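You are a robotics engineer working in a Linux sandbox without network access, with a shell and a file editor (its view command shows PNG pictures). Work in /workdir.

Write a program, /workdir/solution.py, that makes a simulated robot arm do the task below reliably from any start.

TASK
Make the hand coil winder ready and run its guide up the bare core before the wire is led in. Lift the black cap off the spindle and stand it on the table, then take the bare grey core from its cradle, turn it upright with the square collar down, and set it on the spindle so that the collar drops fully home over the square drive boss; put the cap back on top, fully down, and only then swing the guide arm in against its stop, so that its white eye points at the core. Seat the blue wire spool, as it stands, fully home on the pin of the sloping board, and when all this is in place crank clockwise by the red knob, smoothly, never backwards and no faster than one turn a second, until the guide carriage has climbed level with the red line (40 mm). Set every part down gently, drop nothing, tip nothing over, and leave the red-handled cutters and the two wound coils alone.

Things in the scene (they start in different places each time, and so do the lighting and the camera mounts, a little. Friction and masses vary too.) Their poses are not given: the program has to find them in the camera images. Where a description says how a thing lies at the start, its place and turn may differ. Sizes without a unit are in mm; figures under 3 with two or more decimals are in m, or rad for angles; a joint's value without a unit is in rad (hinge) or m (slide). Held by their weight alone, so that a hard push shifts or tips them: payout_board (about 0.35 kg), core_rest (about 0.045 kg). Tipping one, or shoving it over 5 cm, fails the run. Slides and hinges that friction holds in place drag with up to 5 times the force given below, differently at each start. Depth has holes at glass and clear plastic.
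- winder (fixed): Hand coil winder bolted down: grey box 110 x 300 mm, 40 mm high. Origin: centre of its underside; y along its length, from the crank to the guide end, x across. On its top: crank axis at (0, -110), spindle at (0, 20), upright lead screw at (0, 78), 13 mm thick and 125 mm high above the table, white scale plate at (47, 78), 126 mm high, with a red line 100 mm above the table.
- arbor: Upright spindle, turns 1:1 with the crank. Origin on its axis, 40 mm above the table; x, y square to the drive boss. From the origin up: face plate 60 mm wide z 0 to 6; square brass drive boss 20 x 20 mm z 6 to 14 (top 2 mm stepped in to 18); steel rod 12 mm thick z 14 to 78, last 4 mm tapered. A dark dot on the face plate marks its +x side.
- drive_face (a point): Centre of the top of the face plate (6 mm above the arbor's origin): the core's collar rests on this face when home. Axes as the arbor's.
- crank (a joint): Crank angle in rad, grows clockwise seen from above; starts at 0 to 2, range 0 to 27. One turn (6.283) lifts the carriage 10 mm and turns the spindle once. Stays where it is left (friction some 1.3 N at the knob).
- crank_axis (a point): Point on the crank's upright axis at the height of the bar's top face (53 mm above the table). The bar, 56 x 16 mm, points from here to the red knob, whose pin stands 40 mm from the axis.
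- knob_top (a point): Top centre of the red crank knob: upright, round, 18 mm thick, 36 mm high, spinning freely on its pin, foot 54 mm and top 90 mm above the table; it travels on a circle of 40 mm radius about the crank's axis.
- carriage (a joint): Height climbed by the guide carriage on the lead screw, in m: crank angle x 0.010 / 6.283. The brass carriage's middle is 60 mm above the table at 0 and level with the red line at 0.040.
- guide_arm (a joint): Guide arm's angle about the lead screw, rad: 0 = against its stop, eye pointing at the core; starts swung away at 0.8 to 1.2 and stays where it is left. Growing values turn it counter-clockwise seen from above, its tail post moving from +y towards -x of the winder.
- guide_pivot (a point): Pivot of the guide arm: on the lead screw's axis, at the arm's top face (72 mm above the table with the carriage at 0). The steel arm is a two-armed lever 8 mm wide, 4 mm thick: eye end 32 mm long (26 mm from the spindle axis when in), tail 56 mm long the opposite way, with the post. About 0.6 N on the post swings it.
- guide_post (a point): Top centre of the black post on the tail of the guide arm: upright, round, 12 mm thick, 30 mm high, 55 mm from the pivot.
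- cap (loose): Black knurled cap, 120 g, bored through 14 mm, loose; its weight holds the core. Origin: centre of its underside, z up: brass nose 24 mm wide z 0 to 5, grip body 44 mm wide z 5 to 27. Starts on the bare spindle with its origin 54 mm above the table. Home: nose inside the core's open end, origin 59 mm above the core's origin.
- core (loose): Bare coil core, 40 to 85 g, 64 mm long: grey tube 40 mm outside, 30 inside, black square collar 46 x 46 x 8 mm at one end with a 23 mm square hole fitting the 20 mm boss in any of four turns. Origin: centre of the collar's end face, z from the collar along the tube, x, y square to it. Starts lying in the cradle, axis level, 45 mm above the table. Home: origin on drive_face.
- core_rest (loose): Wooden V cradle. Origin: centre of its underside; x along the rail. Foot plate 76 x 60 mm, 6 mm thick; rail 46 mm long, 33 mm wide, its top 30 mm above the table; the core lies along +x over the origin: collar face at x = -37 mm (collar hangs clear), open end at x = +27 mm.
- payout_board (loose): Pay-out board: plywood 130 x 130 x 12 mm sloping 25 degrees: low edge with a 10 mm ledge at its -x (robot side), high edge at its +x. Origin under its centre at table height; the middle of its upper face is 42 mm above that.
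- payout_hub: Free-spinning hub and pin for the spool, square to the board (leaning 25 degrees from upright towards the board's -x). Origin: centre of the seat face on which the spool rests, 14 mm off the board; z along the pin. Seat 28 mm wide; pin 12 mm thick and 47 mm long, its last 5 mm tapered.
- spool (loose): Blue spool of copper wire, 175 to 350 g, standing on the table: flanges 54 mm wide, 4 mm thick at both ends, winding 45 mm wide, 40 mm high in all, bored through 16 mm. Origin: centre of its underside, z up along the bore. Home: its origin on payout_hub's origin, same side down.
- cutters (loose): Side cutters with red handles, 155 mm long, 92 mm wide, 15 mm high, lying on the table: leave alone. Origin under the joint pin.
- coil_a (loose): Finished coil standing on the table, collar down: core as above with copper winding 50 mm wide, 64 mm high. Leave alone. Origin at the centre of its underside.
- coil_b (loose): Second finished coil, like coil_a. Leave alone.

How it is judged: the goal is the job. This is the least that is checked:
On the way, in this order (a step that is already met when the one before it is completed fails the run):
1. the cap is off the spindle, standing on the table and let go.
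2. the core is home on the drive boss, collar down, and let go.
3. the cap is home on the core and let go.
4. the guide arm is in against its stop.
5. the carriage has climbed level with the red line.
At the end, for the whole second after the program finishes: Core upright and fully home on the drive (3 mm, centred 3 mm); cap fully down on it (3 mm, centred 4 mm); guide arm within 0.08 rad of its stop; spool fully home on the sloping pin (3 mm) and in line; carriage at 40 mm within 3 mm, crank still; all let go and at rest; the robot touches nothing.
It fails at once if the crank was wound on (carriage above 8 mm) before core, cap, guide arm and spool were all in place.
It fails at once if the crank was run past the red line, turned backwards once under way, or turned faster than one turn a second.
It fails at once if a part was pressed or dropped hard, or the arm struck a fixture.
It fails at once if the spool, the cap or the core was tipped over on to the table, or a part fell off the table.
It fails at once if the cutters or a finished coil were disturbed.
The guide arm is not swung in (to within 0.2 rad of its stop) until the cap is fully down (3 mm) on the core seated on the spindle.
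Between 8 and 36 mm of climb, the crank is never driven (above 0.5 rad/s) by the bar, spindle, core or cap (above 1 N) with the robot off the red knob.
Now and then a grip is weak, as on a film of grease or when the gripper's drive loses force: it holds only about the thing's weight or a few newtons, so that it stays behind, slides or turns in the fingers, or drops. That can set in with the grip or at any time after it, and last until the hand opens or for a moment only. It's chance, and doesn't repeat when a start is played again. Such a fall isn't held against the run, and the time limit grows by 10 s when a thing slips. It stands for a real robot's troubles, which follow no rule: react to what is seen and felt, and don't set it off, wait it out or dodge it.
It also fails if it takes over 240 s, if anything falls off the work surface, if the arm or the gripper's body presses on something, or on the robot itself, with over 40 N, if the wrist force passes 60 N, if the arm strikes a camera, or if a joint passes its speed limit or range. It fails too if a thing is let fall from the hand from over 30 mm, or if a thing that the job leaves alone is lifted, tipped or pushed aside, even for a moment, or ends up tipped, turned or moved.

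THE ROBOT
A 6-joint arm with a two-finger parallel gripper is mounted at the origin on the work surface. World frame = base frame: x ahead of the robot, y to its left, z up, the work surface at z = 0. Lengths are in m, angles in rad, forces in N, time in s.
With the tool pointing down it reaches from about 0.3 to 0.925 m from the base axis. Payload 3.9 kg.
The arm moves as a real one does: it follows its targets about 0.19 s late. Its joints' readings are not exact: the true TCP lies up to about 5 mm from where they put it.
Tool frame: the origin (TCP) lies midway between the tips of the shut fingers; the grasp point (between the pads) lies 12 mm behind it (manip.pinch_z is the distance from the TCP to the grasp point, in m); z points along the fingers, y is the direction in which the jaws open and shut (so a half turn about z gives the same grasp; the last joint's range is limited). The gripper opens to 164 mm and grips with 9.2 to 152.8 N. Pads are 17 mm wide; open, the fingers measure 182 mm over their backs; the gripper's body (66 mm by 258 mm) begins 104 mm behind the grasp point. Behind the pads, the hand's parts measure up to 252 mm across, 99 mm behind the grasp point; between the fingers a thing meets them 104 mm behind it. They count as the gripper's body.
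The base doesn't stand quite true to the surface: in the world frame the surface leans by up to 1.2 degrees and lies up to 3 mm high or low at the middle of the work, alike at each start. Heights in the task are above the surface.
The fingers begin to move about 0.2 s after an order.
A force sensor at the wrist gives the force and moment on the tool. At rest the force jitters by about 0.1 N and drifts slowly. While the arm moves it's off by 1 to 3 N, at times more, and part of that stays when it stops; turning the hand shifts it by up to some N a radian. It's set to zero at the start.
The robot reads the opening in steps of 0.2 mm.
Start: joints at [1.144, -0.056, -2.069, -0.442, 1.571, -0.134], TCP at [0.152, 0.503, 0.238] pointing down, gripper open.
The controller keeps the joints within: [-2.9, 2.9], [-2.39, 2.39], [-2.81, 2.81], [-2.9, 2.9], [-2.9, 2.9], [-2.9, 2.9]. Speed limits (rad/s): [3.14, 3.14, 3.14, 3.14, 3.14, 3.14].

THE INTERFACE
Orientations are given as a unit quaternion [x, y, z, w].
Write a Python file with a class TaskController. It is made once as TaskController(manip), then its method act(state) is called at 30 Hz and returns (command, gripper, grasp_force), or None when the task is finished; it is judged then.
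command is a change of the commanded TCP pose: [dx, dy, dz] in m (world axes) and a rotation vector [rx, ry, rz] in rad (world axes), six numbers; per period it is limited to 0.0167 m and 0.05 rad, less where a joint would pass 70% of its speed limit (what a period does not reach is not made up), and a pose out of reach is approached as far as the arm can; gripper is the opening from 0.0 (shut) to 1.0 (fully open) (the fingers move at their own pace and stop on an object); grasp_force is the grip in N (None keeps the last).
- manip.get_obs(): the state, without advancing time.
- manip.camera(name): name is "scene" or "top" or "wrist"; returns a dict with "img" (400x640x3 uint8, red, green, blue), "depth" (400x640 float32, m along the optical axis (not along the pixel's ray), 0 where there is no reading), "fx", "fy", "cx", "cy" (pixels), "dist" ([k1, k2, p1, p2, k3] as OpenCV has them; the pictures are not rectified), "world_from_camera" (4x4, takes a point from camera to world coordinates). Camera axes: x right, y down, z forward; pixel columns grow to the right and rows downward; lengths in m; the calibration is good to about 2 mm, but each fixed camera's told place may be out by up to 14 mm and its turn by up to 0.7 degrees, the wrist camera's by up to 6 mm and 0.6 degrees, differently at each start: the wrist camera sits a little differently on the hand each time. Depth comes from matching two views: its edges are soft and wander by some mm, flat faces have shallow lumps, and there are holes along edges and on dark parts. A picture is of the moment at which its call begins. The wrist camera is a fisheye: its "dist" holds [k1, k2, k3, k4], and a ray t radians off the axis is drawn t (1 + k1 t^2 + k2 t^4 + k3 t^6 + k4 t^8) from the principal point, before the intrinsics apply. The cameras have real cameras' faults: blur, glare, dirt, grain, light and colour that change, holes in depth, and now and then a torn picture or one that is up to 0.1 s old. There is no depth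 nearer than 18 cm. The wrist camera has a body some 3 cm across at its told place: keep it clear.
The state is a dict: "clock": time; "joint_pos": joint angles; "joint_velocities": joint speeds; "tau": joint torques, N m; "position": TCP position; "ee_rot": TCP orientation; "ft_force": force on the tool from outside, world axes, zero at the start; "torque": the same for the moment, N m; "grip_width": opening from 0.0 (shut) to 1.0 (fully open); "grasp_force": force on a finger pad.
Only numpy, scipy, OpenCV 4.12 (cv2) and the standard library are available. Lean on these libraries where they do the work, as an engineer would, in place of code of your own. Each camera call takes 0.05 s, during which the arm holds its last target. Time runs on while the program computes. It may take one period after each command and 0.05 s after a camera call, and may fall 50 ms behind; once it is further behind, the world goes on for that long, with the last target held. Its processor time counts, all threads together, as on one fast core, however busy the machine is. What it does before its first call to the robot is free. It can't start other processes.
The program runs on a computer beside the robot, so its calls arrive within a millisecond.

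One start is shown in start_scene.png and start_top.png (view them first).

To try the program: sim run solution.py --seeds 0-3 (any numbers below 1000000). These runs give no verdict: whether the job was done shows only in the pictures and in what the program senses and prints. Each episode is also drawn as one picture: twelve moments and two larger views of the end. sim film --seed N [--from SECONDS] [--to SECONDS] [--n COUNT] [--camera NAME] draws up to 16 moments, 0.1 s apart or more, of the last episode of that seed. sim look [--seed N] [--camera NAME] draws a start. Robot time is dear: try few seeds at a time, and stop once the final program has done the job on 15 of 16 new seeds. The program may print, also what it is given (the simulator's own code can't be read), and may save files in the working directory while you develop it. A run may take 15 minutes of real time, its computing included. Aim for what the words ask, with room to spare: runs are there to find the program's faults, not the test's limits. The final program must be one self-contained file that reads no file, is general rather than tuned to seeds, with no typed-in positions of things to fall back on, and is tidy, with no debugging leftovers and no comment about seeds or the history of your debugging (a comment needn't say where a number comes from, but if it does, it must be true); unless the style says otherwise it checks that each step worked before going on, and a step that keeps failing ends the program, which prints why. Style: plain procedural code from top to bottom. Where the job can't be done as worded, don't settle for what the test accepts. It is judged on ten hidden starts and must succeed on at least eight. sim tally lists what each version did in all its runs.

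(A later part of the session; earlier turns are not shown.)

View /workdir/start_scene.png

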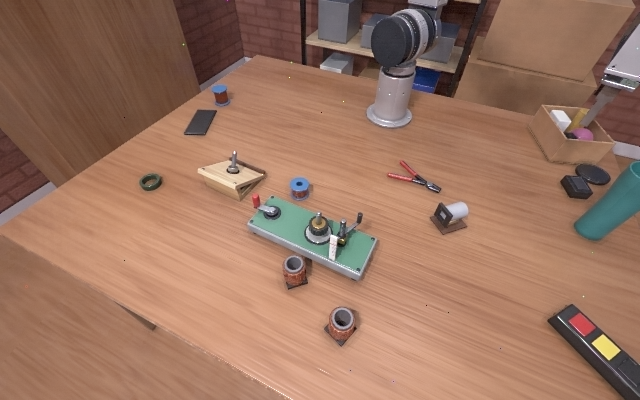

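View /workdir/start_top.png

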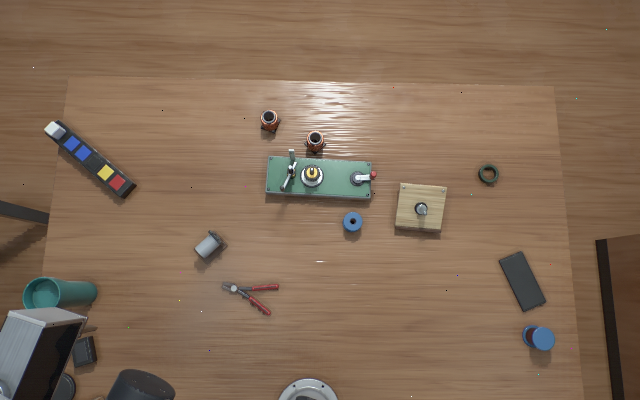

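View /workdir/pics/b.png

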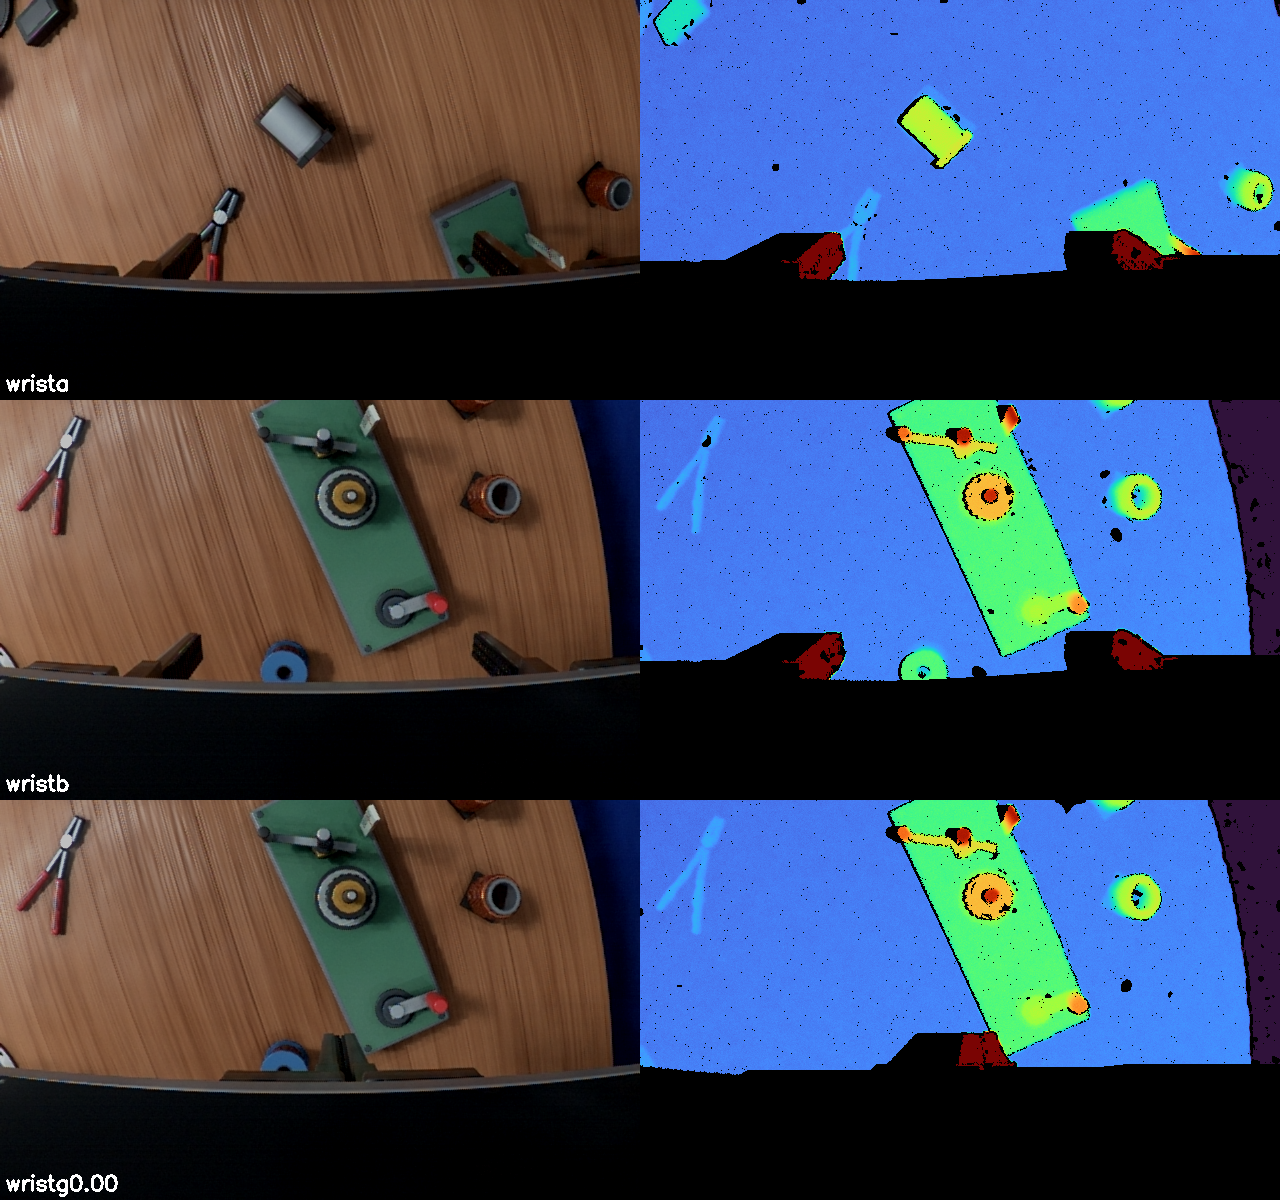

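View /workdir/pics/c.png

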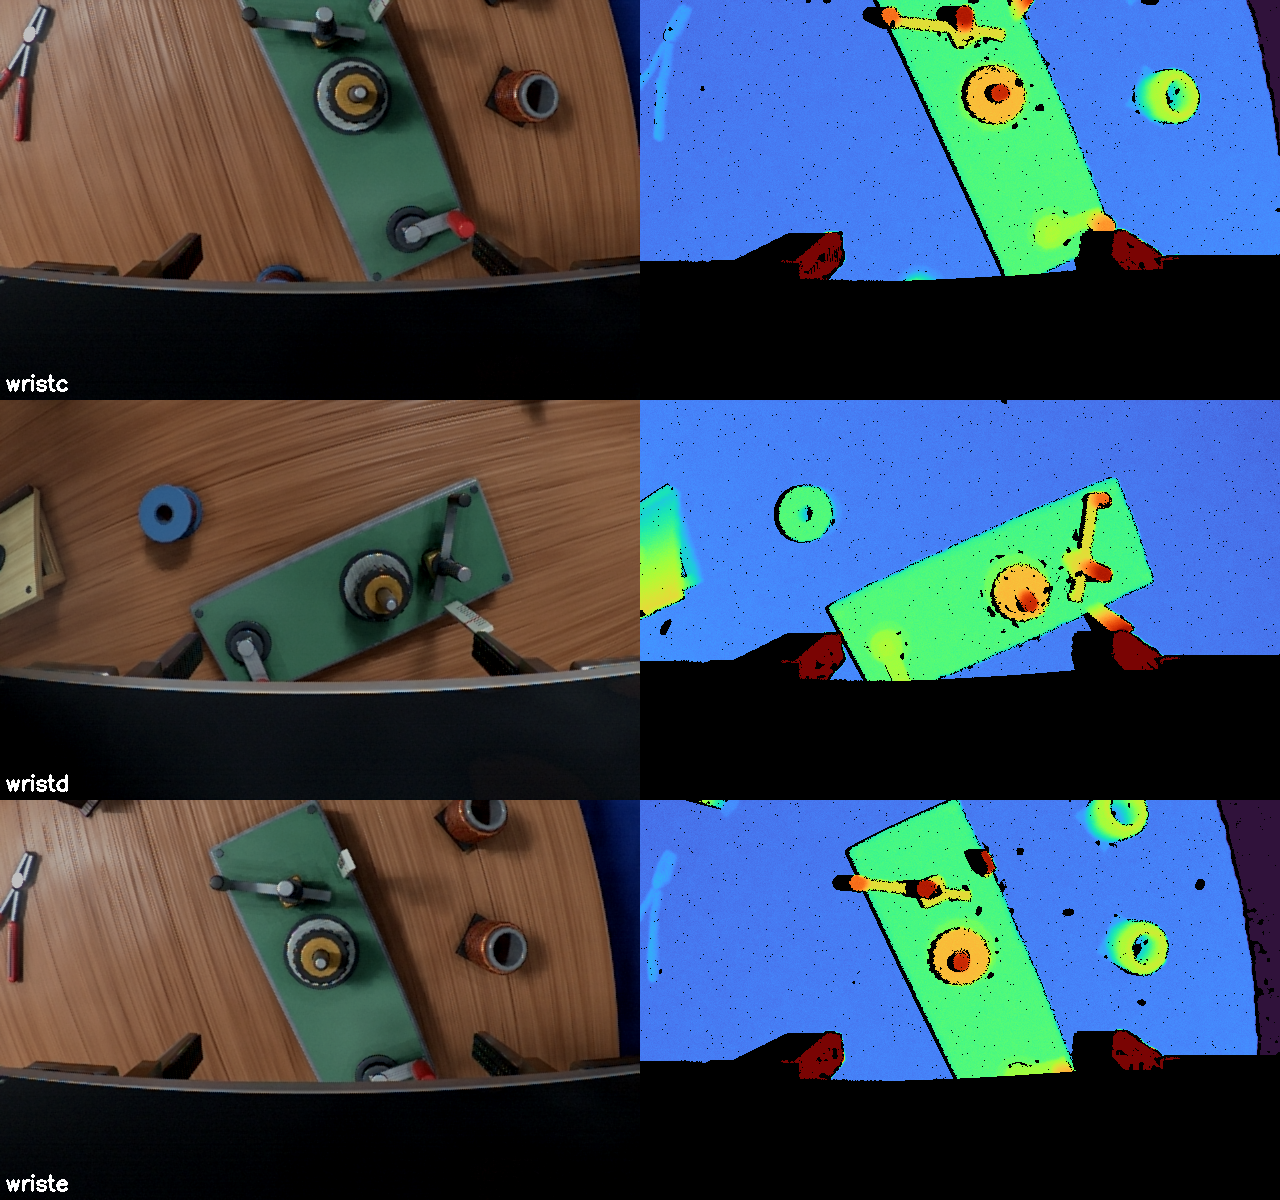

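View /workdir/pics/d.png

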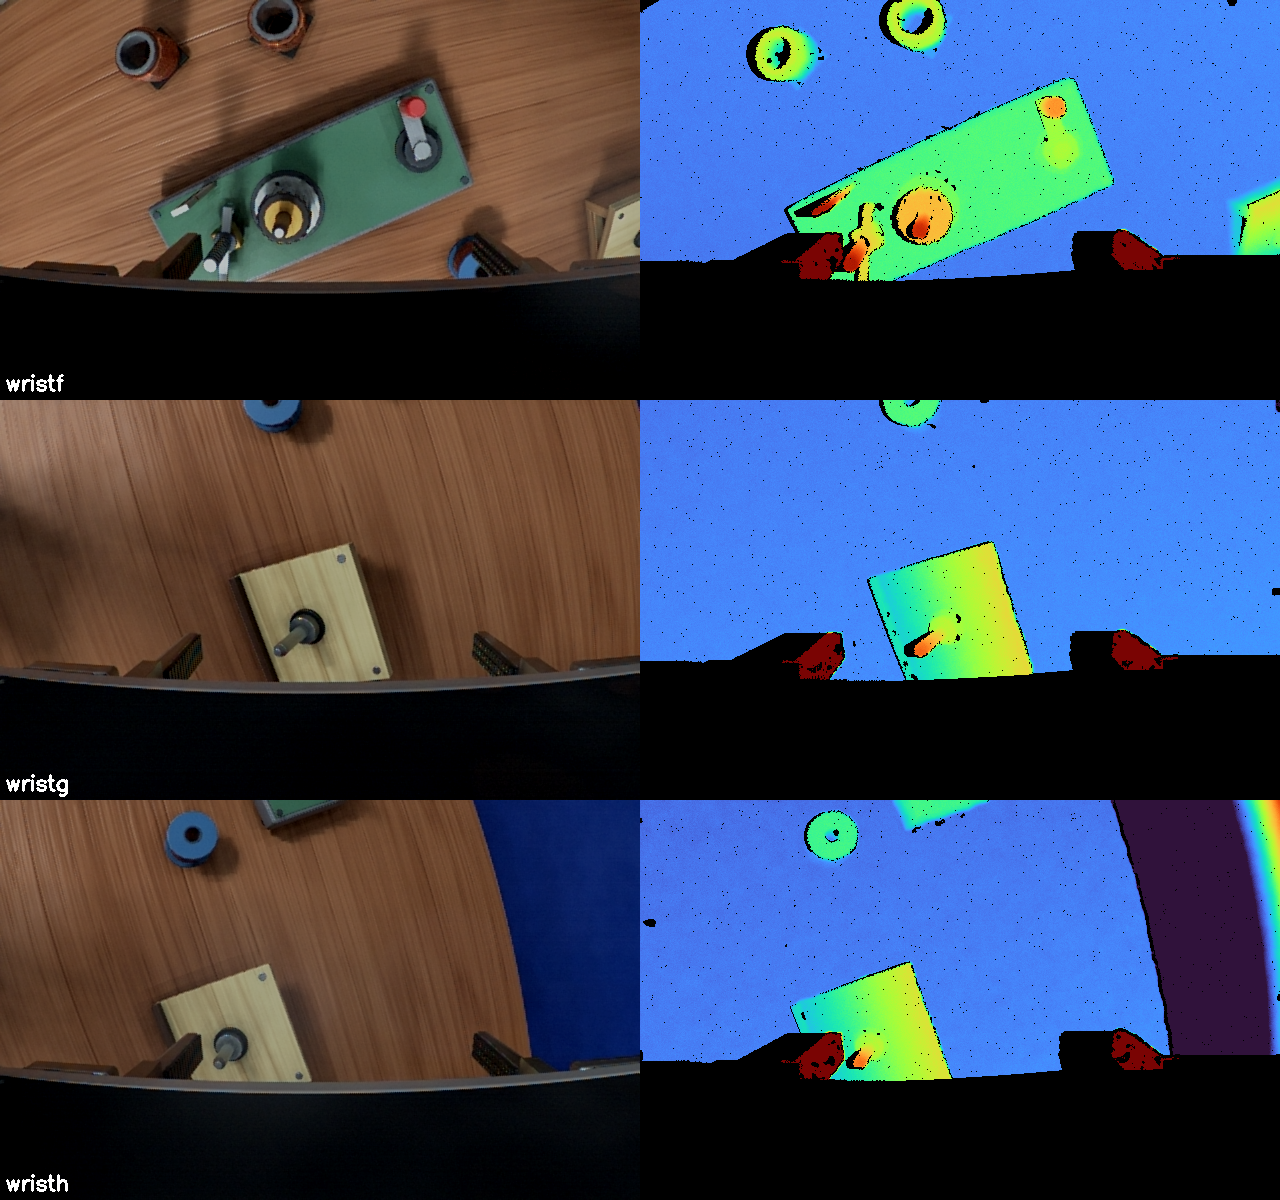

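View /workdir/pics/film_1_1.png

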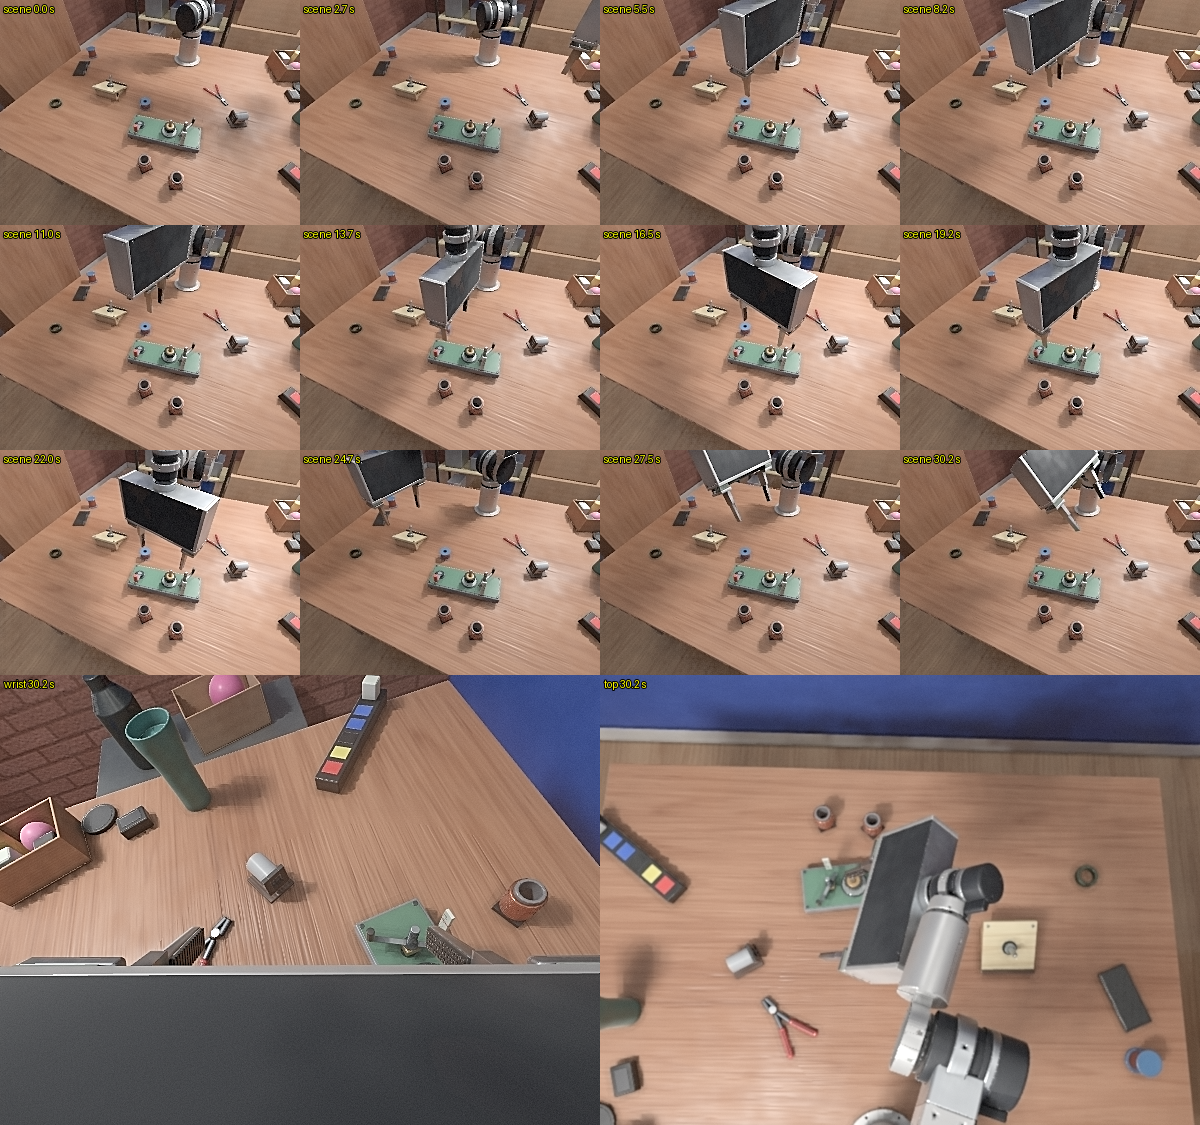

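```bash
cd /workdir; cat > dev/kin.py <<'EOF'
import pickle,glob,cv2,numpy as np
from scipy.spatial.transform import Rotation as Rot
from scipy.optimize import least_squares
np.set_printoptions(precision=4,suppress=True,linewidth=160)
log,shots=pickle.load(open(sorted(glob.glob('data/p1_*'))[0],'rb'))
q=np.array([l[0]['joint_pos'] for l in log]); p=np.array([l[0]['position'] for l in log]); R=Rot.from_quat([l[0]['ee_rot'] for l in log])
t=np.array([l[0]['clock'] for l in log]); F=np.array([l[0]['ft_force'] for l in log]); M=np.array([l[0]['torque'] for l in log]); pc=np.array([l[2] for l in log]); Rc=Rot.from_quat([l[3] for l in log])
print(q.min(0),q.max(0))
for i in range(0,len(log),12): print('%.2f'%t[i],q[i],(p[i]-pc[i])*1000,np.degrees((R[i]*Rc[i].inv()).as_rotvec()).round(2),F[i].round(2),M[i].round(2),'%.3f'%log[i][0]['grip_width'],'%.1f'%log[i][0]['grasp_force'])
# product of exponentials
import itertools
def fk(x,s,q):
    d1,a2,a3,d4,d5,d6=x[:6]
    rz=lambda a:Rot.from_rotvec(np.outer(a,[0,0,1])); ry=lambda a:Rot.from_rotvec(np.outer(a,[0,1,0]))
    R1=rz(q[:,0]); R2=R1*ry(s[0]*q[:,1]); R3=R2*ry(s[1]*q[:,2]); R4=R3*ry(s[2]*q[:,3]); R5=R4*rz(s[3]*q[:,4])
    return np.array([0,0,d1])+R2.apply([0,0,a2])+R3.apply([0,0,a3])+R1.apply([0,d4,0])+R4.apply([0,0,d5])+R5.apply([0,d6,0]),R5
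best=[]
for s in itertools.product([1,-1],repeat=4):
    r=least_squares(lambda x:(fk(x,s,q[::10])[0]-p[::10]).ravel(),[.1,.4,.4,.1,.1,.3]); best.append((r.cost,s,r.x))
best.sort(key=lambda b:b[0]); print(best[:3])
_,s,x=best[0]; R5=fk(x,s,q)[1]
for i in (0,400,500,640,880): print((R5[i].inv()*R[i]).as_matrix(),q[i,5])
EOF
python3 dev/kin.py
```

```text
[-0.7988 -0.1936 -2.3459 -1.0534  1.5708 -2.8962] [ 1.1438  0.2385 -1.9126 -0.0224  2.2265  0.2438]
0.00 [ 1.1438 -0.056  -2.0695 -0.4414  1.5708 -0.1342] [ 0.      0.     -0.6738] [0. 0. 0.] [0. 0. 0.] [0. 0. 0.] 0.999 0.0
0.65 [ 1.1438 -0.0806 -2.0173 -0.3644  1.5708 -0.1342] [  0.1251   0.2748 -30.1247] [-0.01  0.01 -0.  ] [ 0.14  0.28 -1.51] [ 0. -0.  0.] 0.999 0.0
1.05 [ 1.1438 -0.1086 -1.9403 -0.2605  1.5708 -0.1342] [ 0.1541  0.3447 -0.9563] [ 0.05 -0.02 -0.  ] [-0.24 -0.13  0.6 ] [-0.01  0.    0.  ] 0.999 0.0
1.45 [ 1.1438 -0.1096 -1.9371 -0.2564  1.5708 -0.1342] [-2.082   2.0079  0.8108] [ 0.06 -0.03  0.  ] [0.23 0.19 0.1 ] [0. 0. 0.] 0.999 0.0
1.85 [ 1.0979 -0.1266 -1.9596 -0.2624  1.5708 -0.1805] [-28.4642  21.9776   5.5245] [ 0.08 -0.04  0.02] [-0.19  1.21  2.1 ] [0.06 0.08 0.  ] 0.999 0.0
2.25 [ 0.9348 -0.1642 -2.0215 -0.2867  1.5708 -0.3431] [-44.4382  34.4404   8.0906] [ 0.08 -0.04 -0.01] [ 1.52  1.04 -0.78] [0.02 0.03 0.01] 0.999 0.0
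2.65 [ 0.7135 -0.1637 -2.0614 -0.3287  1.5708 -0.5642] [-45.0417  35.1467   8.949 ] [ 0.14 -0.11 -0.02] [0.7  0.53 1.07] [-0.02 -0.01 -0.  ] 0.999 0.0
3.05 [ 0.523  -0.1091 -2.0569 -0.3763  1.5708 -0.7544] [-30.8686  22.9155   5.2117] [ 0.05  0.   -0.04] [ 0.26 -1.72 -1.09] [-0.05 -0.07  0.  ] 0.999 0.0
3.45 [ 0.4315 -0.0613 -2.0346 -0.4022  1.5708 -0.8461] [-3.573   2.8484  1.0667] [ 0.06 -0.02 -0.02] [ 0.69 -0.24  0.37] [-0.06 -0.08  0.  ] 0.999 0.0
3.85 [ 0.4246 -0.0566 -2.0318 -0.4044  1.5708 -0.8537] [0.0204 0.5202 0.6383] [ 0.07 -0.03  0.01] [ 0.13  0.47 -0.38] [-0.02 -0.    0.  ] 0.999 0.0
4.30 [ 0.4097 -0.0574 -2.0319 -0.4044  1.5708 -0.8688] [-9.9041 23.9906  0.9489] [ 0.09 -0.07  0.02] [0.47 1.43 0.11] [0.11 0.03 0.01] 0.999 0.0
4.70 [ 0.279  -0.0646 -2.0388 -0.4044  1.5708 -0.999 ] [-21.9483  50.1258   0.9824] [ 0.09 -0.09 -0.  ] [ 1.32 -0.76 -1.1 ] [ 0.04 -0.    0.01] 0.999 0.0
5.10 [ 0.082  -0.0332 -2.01   -0.4055  1.5708 -1.1957] [-23.3126  51.1603   0.4223] [ 0.07 -0.   -0.02] [ 0.15  0.62 -0.06] [-0.03 -0.02  0.  ] 0.999 0.0
5.50 [-0.0732  0.0326 -1.9442 -0.4061  1.5708 -1.3505] [-11.8313  25.8305   0.5614] [ 0.07 -0.04 -0.04] [ 0.15 -1.43  0.09] [-0.12 -0.04 -0.  ] 0.999 0.0
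5.90 [-0.1192  0.0611 -1.9138 -0.4043  1.5708 -1.3972] [-0.248   1.3049  0.6274] [ 0.07 -0.04  0.  ] [-0.19  0.17 -0.12] [-0.04 -0.01 -0.  ] 0.999 0.0
6.35 [-0.1205  0.0622 -1.9126 -0.404   1.5708 -1.3987] [0.1695 0.4801 0.6241] [ 0.07 -0.04  0.01] [-0.31  0.21 -0.15] [-0.02 -0.01  0.01] 0.999 0.0
6.75 [-0.1207  0.0622 -1.9126 -0.404   1.5708 -1.3987] [0.1836 0.3958 0.6123] [ 0.07 -0.03  0.  ] [-0.17  0.33  0.03] [-0.02 -0.    0.01] 0.797 0.0
7.15 [-0.1207  0.0622 -1.9126 -0.404   1.5708 -1.3987] [0.1824 0.3955 0.61  ] [ 0.07 -0.03  0.  ] [-0.16  0.28  0.04] [-0.02 -0.01  0.01] 0.504 0.0
7.55 [-0.1207  0.0622 -1.9126 -0.404   1.5708 -1.3987] [0.1811 0.3946 0.6087] [ 0.07 -0.03  0.  ] [-0.19  0.28 -0.02] [-0.02  0.    0.01] 0.500 0.0
8.00 [-0.1207  0.0622 -1.9126 -0.404   1.5708 -1.3987] [0.1803 0.3934 0.6075] [ 0.07 -0.03  0.  ] [-0.23  0.32  0.11] [-0.02 -0.    0.  ] 0.416 0.0
8.40 [-0.1207  0.0622 -1.9126 -0.4039  1.5708 -1.3987] [0.1628 0.3995 0.5944] [ 0.07 -0.03  0.  ] [-0.12  0.29  0.06] [-0.02  0.    0.  ] 0.250 0.0
8.80 [-0.1207  0.0622 -1.9126 -0.4039  1.5708 -1.3987] [0.162  0.3979 0.595 ] [ 0.07 -0.03  0.  ] [-0.25  0.31 -0.03] [-0.02 -0.01  0.01] 0.250 0.0
9.25 [-0.1207  0.0622 -1.9126 -0.4039  1.5708 -1.3987] [0.1627 0.3968 0.5953] [ 0.07 -0.03  0.  ] [-0.1   0.36  0.04] [-0.02 -0.01  0.01] 0.250 0.0
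9.65 [-0.1207  0.0622 -1.9126 -0.4039  1.5708 -1.3987] [0.1619 0.3964 0.593 ] [ 0.07 -0.03  0.  ] [-0.07  0.26  0.07] [-0.02 -0.02  0.01] 0.003 0.0
10.05 [-0.1207  0.0622 -1.9126 -0.4039  1.5708 -1.3987] [0.1651 0.397  0.5953] [ 0.07 -0.03  0.  ] [-0.22  0.38  0.15] [-0.02 -0.01  0.  ] 0.003 0.0
10.50 [-0.1207  0.0622 -1.9126 -0.4039  1.5708 -1.3987] [0.1623 0.3977 0.5942] [ 0.07 -0.03  0.  ] [-0.21  0.29  0.11] [-0.02 -0.    0.  ] 0.003 0.0
10.90 [-0.1207  0.0622 -1.9126 -0.4039  1.5708 -1.3987] [0.1627 0.3977 0.5973] [ 0.07 -0.03  0.  ] [-0.15  0.29  0.13] [-0.01 -0.01  0.  ] 0.206 0.0
11.30 [-0.1207  0.0622 -1.9126 -0.4039  1.5708 -1.3987] [0.1614 0.3986 0.5928] [ 0.07 -0.03  0.  ] [-0.12  0.31  0.  ] [-0.02 -0.01  0.  ] 0.569 0.0
11.70 [-0.1207  0.0622 -1.9126 -0.4039  1.5708 -1.3987] [0.1617 0.3967 0.5964] [ 0.07 -0.03  0.  ] [-0.14  0.22  0.06] [-0.02 -0.01  0.  ] 0.933 0.0
12.15 [-0.1207  0.0847 -1.9502 -0.466   1.5708 -1.3987] [ 1.2549  0.265  42.4267] [ 0.06 -0.14  0.  ] [0.33 0.34 0.63] [-0.02 -0.01 -0.  ] 0.999 0.0
12.55 [-0.1207  0.1614 -2.0471 -0.6368  1.5708 -1.3987] [0.3155 0.3748 3.8119] [ 0.08  0.02 -0.  ] [ 0.46  0.19 -0.11] [-0.01 -0.01  0.  ] 0.999 0.0
12.95 [-0.1207  0.1657 -2.053  -0.6483  1.5708 -1.3987] [0.2994 0.3512 0.8964] [ 0.07 -0.06 -0.06] [0.06 0.3  0.32] [-0.02 -0.01  0.  ] 0.999 0.0
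13.40 [-0.1194  0.1682 -2.0511 -0.648   1.5708 -1.4459] [-2.762  -2.6818 -0.5607] [ 0.08  0.   -5.6 ] [ 0.07 -0.31 -0.01] [-0.02 -0.01 -0.02] 0.999 0.0
13.80 [-0.1078  0.1788 -2.0323 -0.64    1.5708 -1.6724] [-4.834  -4.8507 -1.0324] [  0.08   0.01 -10.45] [ 0.47 -1.06 -0.4 ] [-0.03 -0.   -0.01] 0.999 0.0
14.20 [-0.0904  0.1956 -2.0027 -0.6272  1.5708 -2.0233] [-5.6525 -5.7024 -1.2537] [  0.07   0.04 -12.33] [0.7  0.04 1.47] [-0.02 -0.01 -0.01] 0.999 0.0
14.60 [-0.072   0.2142 -1.9699 -0.6129  1.5708 -2.4051] [-5.1335 -5.2095 -1.1378] [  0.06   0.07 -11.21] [ 0.84  1.15 -0.65] [-0.01 -0.   -0.01] 0.999 0.0
15.00 [-0.0572  0.2299 -1.9419 -0.6006  1.5708 -2.7232] [-3.2819 -3.3686 -0.6916] [ 0.04  0.09 -7.08] [ 0.79 -0.01  0.88] [-0.02 -0.01  0.  ] 0.999 0.0
15.40 [-0.0497  0.2379 -1.9273 -0.594   1.5708 -2.8826] [-0.452  -0.4804  0.1013] [ 0.03  0.09 -0.86] [0.52 0.7  0.22] [-0.01 -0.01 -0.  ] 0.999 0.0
15.80 [-0.0483  0.2385 -1.9252 -0.5928  1.5708 -2.896 ] [0.1412 0.3443 0.5617] [ 0.03  0.07 -0.02] [ 0.04  0.7  -0.31] [-0.02  0.   -0.01] 0.999 0.0
16.25 [-0.0482  0.2385 -1.925  -0.5927  1.5708 -2.8762] [0.1783 0.4005 0.607 ] [0.04 0.07 3.97] [-0.1   0.98 -0.33] [-0.02  0.    0.  ] 0.999 0.0
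16.65 [-0.0482  0.2385 -1.925  -0.5927  1.5708 -2.6844] [0.1763 0.4017 0.6047] [0.05 0.06 9.47] [0.03 0.42 0.1 ] [-0.02 -0.   -0.  ] 0.999 0.0
17.05 [-0.0482  0.2385 -1.925  -0.5927  1.5708 -2.3396] [0.1776 0.4004 0.6078] [ 0.07  0.04 12.11] [ 0.35  0.59 -0.25] [-0.02  0.   -0.  ] 0.999 0.0
17.45 [-0.0482  0.2385 -1.925  -0.5927  1.5708 -1.9381] [0.1779 0.4001 0.6058] [ 0.08  0.01 11.74] [0.2  0.43 0.71] [-0.02 -0.   -0.  ] 0.999 0.0
17.85 [-0.0482  0.2385 -1.925  -0.5927  1.5708 -1.5791] [0.1782 0.4018 0.6057] [ 0.08 -0.02  8.36] [0.78 0.27 0.11] [-0.02 -0.01 -0.01] 0.999 0.0
18.25 [-0.0482  0.2385 -1.925  -0.5927  1.5708 -1.3616] [0.1777 0.3998 0.6053] [ 0.07 -0.03  2.03] [0.3  0.04 0.44] [-0.01 -0.01 -0.01] 0.999 0.0
18.65 [-0.0482  0.2385 -1.925  -0.5927  1.5708 -1.3269] [0.1787 0.4019 0.6091] [ 0.07 -0.03  0.04] [-0.05  0.07 -0.09] [-0.02 -0.01  0.  ] 0.999 0.0
19.10 [-0.0482  0.2385 -1.925  -0.5927  1.5708 -1.3212] [0.1785 0.4035 0.6067] [ 0.07 -0.04  2.3 ] [ 0.02  0.03 -0.17] [-0.02 -0.01  0.  ] 0.999 0.0
19.50 [-0.0482  0.2385 -1.925  -0.5926  1.5708 -1.1798] [0.1527 0.4005 0.5891] [ 0.06 -0.04  8.32] [0.02 0.28 0.28] [-0.02 -0.01  0.01] 0.999 0.0
19.90 [-0.0482  0.2385 -1.925  -0.5926  1.5708 -0.8645] [0.1526 0.4048 0.5877] [ 0.04 -0.06 11.7 ] [-0.34  0.24 -0.02] [-0.03 -0.01  0.01] 0.999 0.0
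20.30 [-0.0482  0.2385 -1.925  -0.5926  1.5708 -0.4679] [0.1509 0.4018 0.5869] [ 0.01 -0.07 12.09] [-0.57 -0.17 -0.54] [-0.03 -0.    0.  ] 0.999 0.0
20.70 [-0.0482  0.2385 -1.925  -0.5926  1.5708 -0.089 ] [0.1503 0.4043 0.5847] [-0.01 -0.07  9.46] [0.24 0.1  0.64] [-0.03 -0.01 -0.  ] 0.999 0.0
21.10 [-0.0482  0.2385 -1.925  -0.5926  1.5708  0.1732] [0.1524 0.4043 0.5891] [-0.03 -0.07  3.83] [-0.43  0.08 -0.1 ] [-0.02 -0.01 -0.02] 0.999 0.0
21.50 [-0.0482  0.2385 -1.925  -0.5926  1.5708  0.2419] [0.1512 0.4    0.5856] [-0.03 -0.07  0.11] [-0.86  0.23  0.12] [-0.02 -0.01 -0.01] 0.999 0.0
21.95 [-0.0482  0.2385 -1.925  -0.5926  1.5708  0.2438] [1.3137 3.5054 0.3943] [-0.03 -0.07 -0.87] [-0.57  0.24  0.09] [-0.03 -0.01 -0.  ] 0.999 0.0
22.35 [-0.0782  0.2214 -1.9437 -0.5935  1.5708  0.1216] [ 9.9048 26.0098 -1.1099] [-0.02 -0.03 -6.98] [-1.01 -0.04  0.56] [ 0.04 -0.04 -0.01] 0.999 0.0
22.75 [-0.1775  0.1723 -1.9942 -0.5951  1.5708 -0.2572] [15.7336 40.4108 -1.8757] [  0.01  -0.05 -11.12] [ 0.58 -0.44 -0.23] [ 0.01 -0.02 -0.  ] 0.999 0.0
23.15 [-0.3217  0.1235 -2.0364 -0.5901  1.5708 -0.7868] [17.8528 44.1077 -1.7551] [  0.02  -0.13 -12.26] [-0.1  -0.48 -0.84] [-0.02 -0.01 -0.  ] 0.999 0.0
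23.55 [-0.4727  0.1    -2.0474 -0.5771  1.5708 -1.3303] [15.1108 37.4277 -1.5824] [  0.05  -0.09 -10.4 ] [-0.53 -0.53  0.23] [-0.06 -0.    0.  ] 0.999 0.0
23.95 [-0.5872  0.0996 -2.0351 -0.5642  1.5708 -1.7453] [ 7.729  20.4496 -0.5716] [ 0.06 -0.05 -5.52] [-0.21  0.69  0.26] [-0.08  0.01  0.01] 0.999 0.0
24.35 [-0.6302  0.1044 -2.0247 -0.5584  1.5708 -1.903 ] [0.5881 1.7797 0.5997] [ 0.07 -0.04 -0.3 ] [-0.01 -0.79  0.05] [-0.06  0.01  0.  ] 0.999 0.0
24.75 [-0.6324  0.1051 -2.0237 -0.558   1.5708 -1.9104] [0.206  0.5015 0.2395] [0.07 0.15 0.  ] [ 0.29  0.36 -0.21] [-0.03 -0.   -0.  ] 0.999 0.0
25.20 [-0.6761  0.0494 -2.1208 -0.6981  1.6517 -1.9491] [  0.8771  -0.1813 -21.4097] [ 0.17 10.77 -0.03] [ 1.28 -0.   -0.15] [-0.02  0.26  0.01] 0.999 0.0
25.60 [-0.7881 -0.0333 -2.3263 -1.0218  1.8593 -2.0209] [ 0.5638 -0.4914 -2.7027] [ 0.1   1.52 -0.04] [-0.98 -0.08  0.28] [-0.03  1.03 -0.01] 0.999 0.0
26.00 [-0.7986 -0.0386 -2.3454 -1.0529  1.8805 -2.0268] [0.2726 0.3418 0.5392] [0.07 0.   0.04] [-0.02  0.2   0.11] [-0.02  1.03 -0.01] 0.999 0.0
26.45 [-0.7896 -0.0545 -2.3404 -1.0148  1.8829 -2.0193] [ -0.5596 -24.414   -3.5634] [-2.45 -1.54 -0.58] [-0.63 -0.39 -0.68] [-0.13  1.03 -0.04] 0.999 0.0
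26.85 [-0.7133 -0.1388 -2.2789 -0.7577  1.9071 -1.9589] [  0.305  -51.5291  -7.0646] [-5.23 -3.32 -1.19] [-1.89 -0.52  0.27] [-0.4   0.86 -0.03] 0.999 0.0
27.25 [-0.5858 -0.1924 -2.1668 -0.422   1.9793 -1.8602] [  0.7764 -59.4853  -8.1942] [-6.05 -3.9  -1.38] [-0.13 -0.06  0.8 ] [-0.81  0.57 -0.01] 0.999 0.0
27.65 [-0.4499 -0.176  -2.0589 -0.1721  2.0956 -1.7664] [  0.4413 -48.0314  -5.8744] [-4.92 -3.25 -1.13] [ 0.83 -0.91 -0.63] [-1.22  0.25  0.  ] 0.999 0.0
28.05 [-0.3522 -0.1346 -1.9946 -0.047   2.1998 -1.7096] [  0.1367 -17.3048  -1.7085] [-1.75 -1.21 -0.43] [ 0.31  1.01 -0.67] [-1.47  0.05 -0.01] 0.999 0.0
28.45 [-0.3291 -0.1221 -1.9805 -0.023   2.2258 -1.6975] [ 0.1665 -0.0957  0.5428] [ 0.02 -0.06 -0.03] [ 0.17 -0.33 -0.28] [-1.58  0.    0.  ] 0.999 0.0
[(np.float64(1.875775585363498e-30), (1, -1, 1, 1), array([ 0.2735,  0.423 ,  0.3556,  0.0702,  0.2226, -0.3053])), (np.float64(0.03834325571704567), (1, -1, -1, 1), array([ 0.0361,  0.5285,  0.9229,  0.076 , -0.2462, -0.1884])), (np.float64(0.08546603355490257), (1, -1, 1, -1), array([-0.1545,  0.4134,  0.348 ,  0.0786,  0.2333, -0.135 ]))]
[[ 0.1338 -0.991   0.    ]
 [ 0.     -0.     -1.    ]
 [ 0.991   0.1338  0.    ]] -0.13419864093382317
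[[ 0.9782  0.2078  0.    ]
 [ 0.     -0.     -1.    ]
 [-0.2078  0.9782 -0.    ]] -1.7801085777242773
[[ 0.8769  0.4806  0.    ]
 [ 0.     -0.     -1.    ]
 [-0.4806  0.8769 -0.    ]] -2.0721356194224105
[[-0.2307 -0.973  -0.    ]
 [ 0.      0.     -1.    ]
 [ 0.973  -0.2307  0.    ]] 0.23277840563888338
Traceback (most recent call last):
  File "/workdir/dev/kin.py", line 22, in <module>
    for i in (0,400,500,640,880): print((R5[i].inv()*R[i]).as_matrix(),q[i,5])
                                         ~~^^^
  File "scipy/spatial/transform/_rotation.pyx", line 3185, in scipy.spatial.transform._rotation.Rotation.__getitem__
IndexError: index 880 is out of bounds for axis 0 with size 836
```

```bash
cd /workdir; cat > dev/v2.py <<'EOF'
import pickle,glob,cv2,numpy as np
from scipy.spatial.transform import Rotation as Rot
np.set_printoptions(precision=4,suppress=True,linewidth=160)
log,shots=pickle.load(open(sorted(glob.glob('data/p1_*'))[0],'rb'))
def cloud(c):
    d=c['depth']; v,u=np.mgrid[:400,:640]; x=(u-c['cx'])/c['fx']; y=(v-c['cy'])/c['fy']
    if len(c['dist'])==4:
        r=np.hypot(x,y)+1e-9; t=r.copy()
        for i in range(5): t=r/(1+c['dist'][0]*t*t)
        x=x*np.tan(t)/r; y=y*np.tan(t)/r
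    return np.dstack([x*d,y*d,d])@c['world_from_camera'][:3,:3].T+c['world_from_camera'][:3,3]
g=lambda im:(255*(im/255.)**.55).astype(np.uint8)
z=lambda i,x,y,w,h,k:cv2.resize(g(shots[i][3]['img'][y:y+h,x:x+w,::-1]),None,fx=k,fy=k,interpolation=cv2.INTER_CUBIC)
cv2.imwrite('pics/a.png',np.vstack([np.hstack([z(6,110,215,120,80,5),z(6,450,215,120,80,5)]),np.hstack([z(9,280,215,120,80,5),z(8,280,215,120,80,5)]),np.hstack([z(13,260,70,120,120,5),z(5,235,65,120,120,5)])]))
pan=[]
for i in (6,8,9):
    n,tag,st,c=shots[i]; P=cloud(c); R=Rot.from_quat(st['ee_rot']); Q=R.inv().apply(P.reshape(-1,3)-st['position'])[(c['depth']>0).ravel()]
    Q=Q[Q[:,2]<.02]; im=np.zeros((300,1200,3),np.uint8)
    for q in Q:
        cv2.circle(im,(int(450+q[1]*4000),int(250+q[2]*4000)),1,(255,255,255),-1); cv2.circle(im,(int(1050+q[0]*4000),int(250+q[2]*4000)),1,(0,255,255),-1)
    for k in range(0,7): cv2.line(im,(0,250-40*k),(1200,250-40*k),(90,0,0))
    for x in (450,1050,1050+34,1050-34,450+328,450-328): cv2.line(im,(x,0),(x,300),(0,0,255))
    pan.append(im)
cv2.imwrite('pics/b.png',np.vstack(pan))
for n,tag,st,c in shots:
    P=cloud(c)[c['depth']>0]; P=P[(abs(P[:,2])<.025)&(P[:,0]>.25)&(P[:,0]<.85)&(abs(P[:,1])<.55)]
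    for th in (.03,.006,.003,.002):
        A=np.c_[P[:,0]-.55,P[:,1],np.ones(len(P))]
        m=np.ones(len(P),bool) if th==.03 else abs(r)<th*(1 if n=='wrist' else 3)
        k=np.linalg.lstsq(A[m],P[m,2],rcond=None)[0]; r=P[:,2]-A@k
    print(n,tag,np.degrees(k[:2]),k[2]*1000,r[m].std()*1000)
EOF
python3 dev/v2.py
```

View /workdir/pics/a.png

View /workdir/pics/b.png

```text
top start [-0.1876  0.158 ] -5.06616100647562 2.8131375109957393
scene start [ 0.1004 -0.1374] -6.303967010019891 1.6320755365605732
wrist start [-0.064  -0.1396] 3.600220161989876 0.8482922205052784
top start [-0.1886  0.1676] -5.19952309241135 2.8161189919425484
scene start [ 0.09   -0.1313] -6.267896735565721 1.629953181107837
wrist a [ 0.1245 -0.3448] 6.019624472816583 0.8586121278495518
wrist b [ 0.1493 -0.5569] 5.9897362799175635 0.8572136247221451
wrist g0.50 [ 0.1486 -0.5519] 5.971294652145887 0.855749906473737
wrist g0.25 [ 0.1509 -0.55  ] 5.976647983409625 0.8617371908718336
wrist g0.00 [ 0.1444 -0.5573] 5.991536484968638 0.855168914215711
wrist g1.00 [ 0.1495 -0.5459] 5.975879301824126 0.8572796777888043
wrist c [ 0.1424 -0.5602] 5.614342264420518 0.7942113098437513
wrist d [ 0.3843 -0.6236] 5.374675989883267 0.8034064265794723
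wrist e [ 0.1537 -0.5222] 5.668901773197372 0.8039857560942372
wrist f [ 0.2525 -0.2977] 5.405795758509194 0.8001365879223439
wrist g [ 0.0657 -0.7402] 4.383616187008793 0.8167102810517932
wrist h [ 0.0195 -0.8295] 1.4413412341843672 0.871631290529781
wrist i [ 0.2411 -0.6395] 5.843774868676693 0.9265596297137854
top end [-0.1831  0.1342] -5.024978813417385 2.819153409555646
scene end [ 0.0907 -0.1378] -6.268055550114488 1.640721902411099
```

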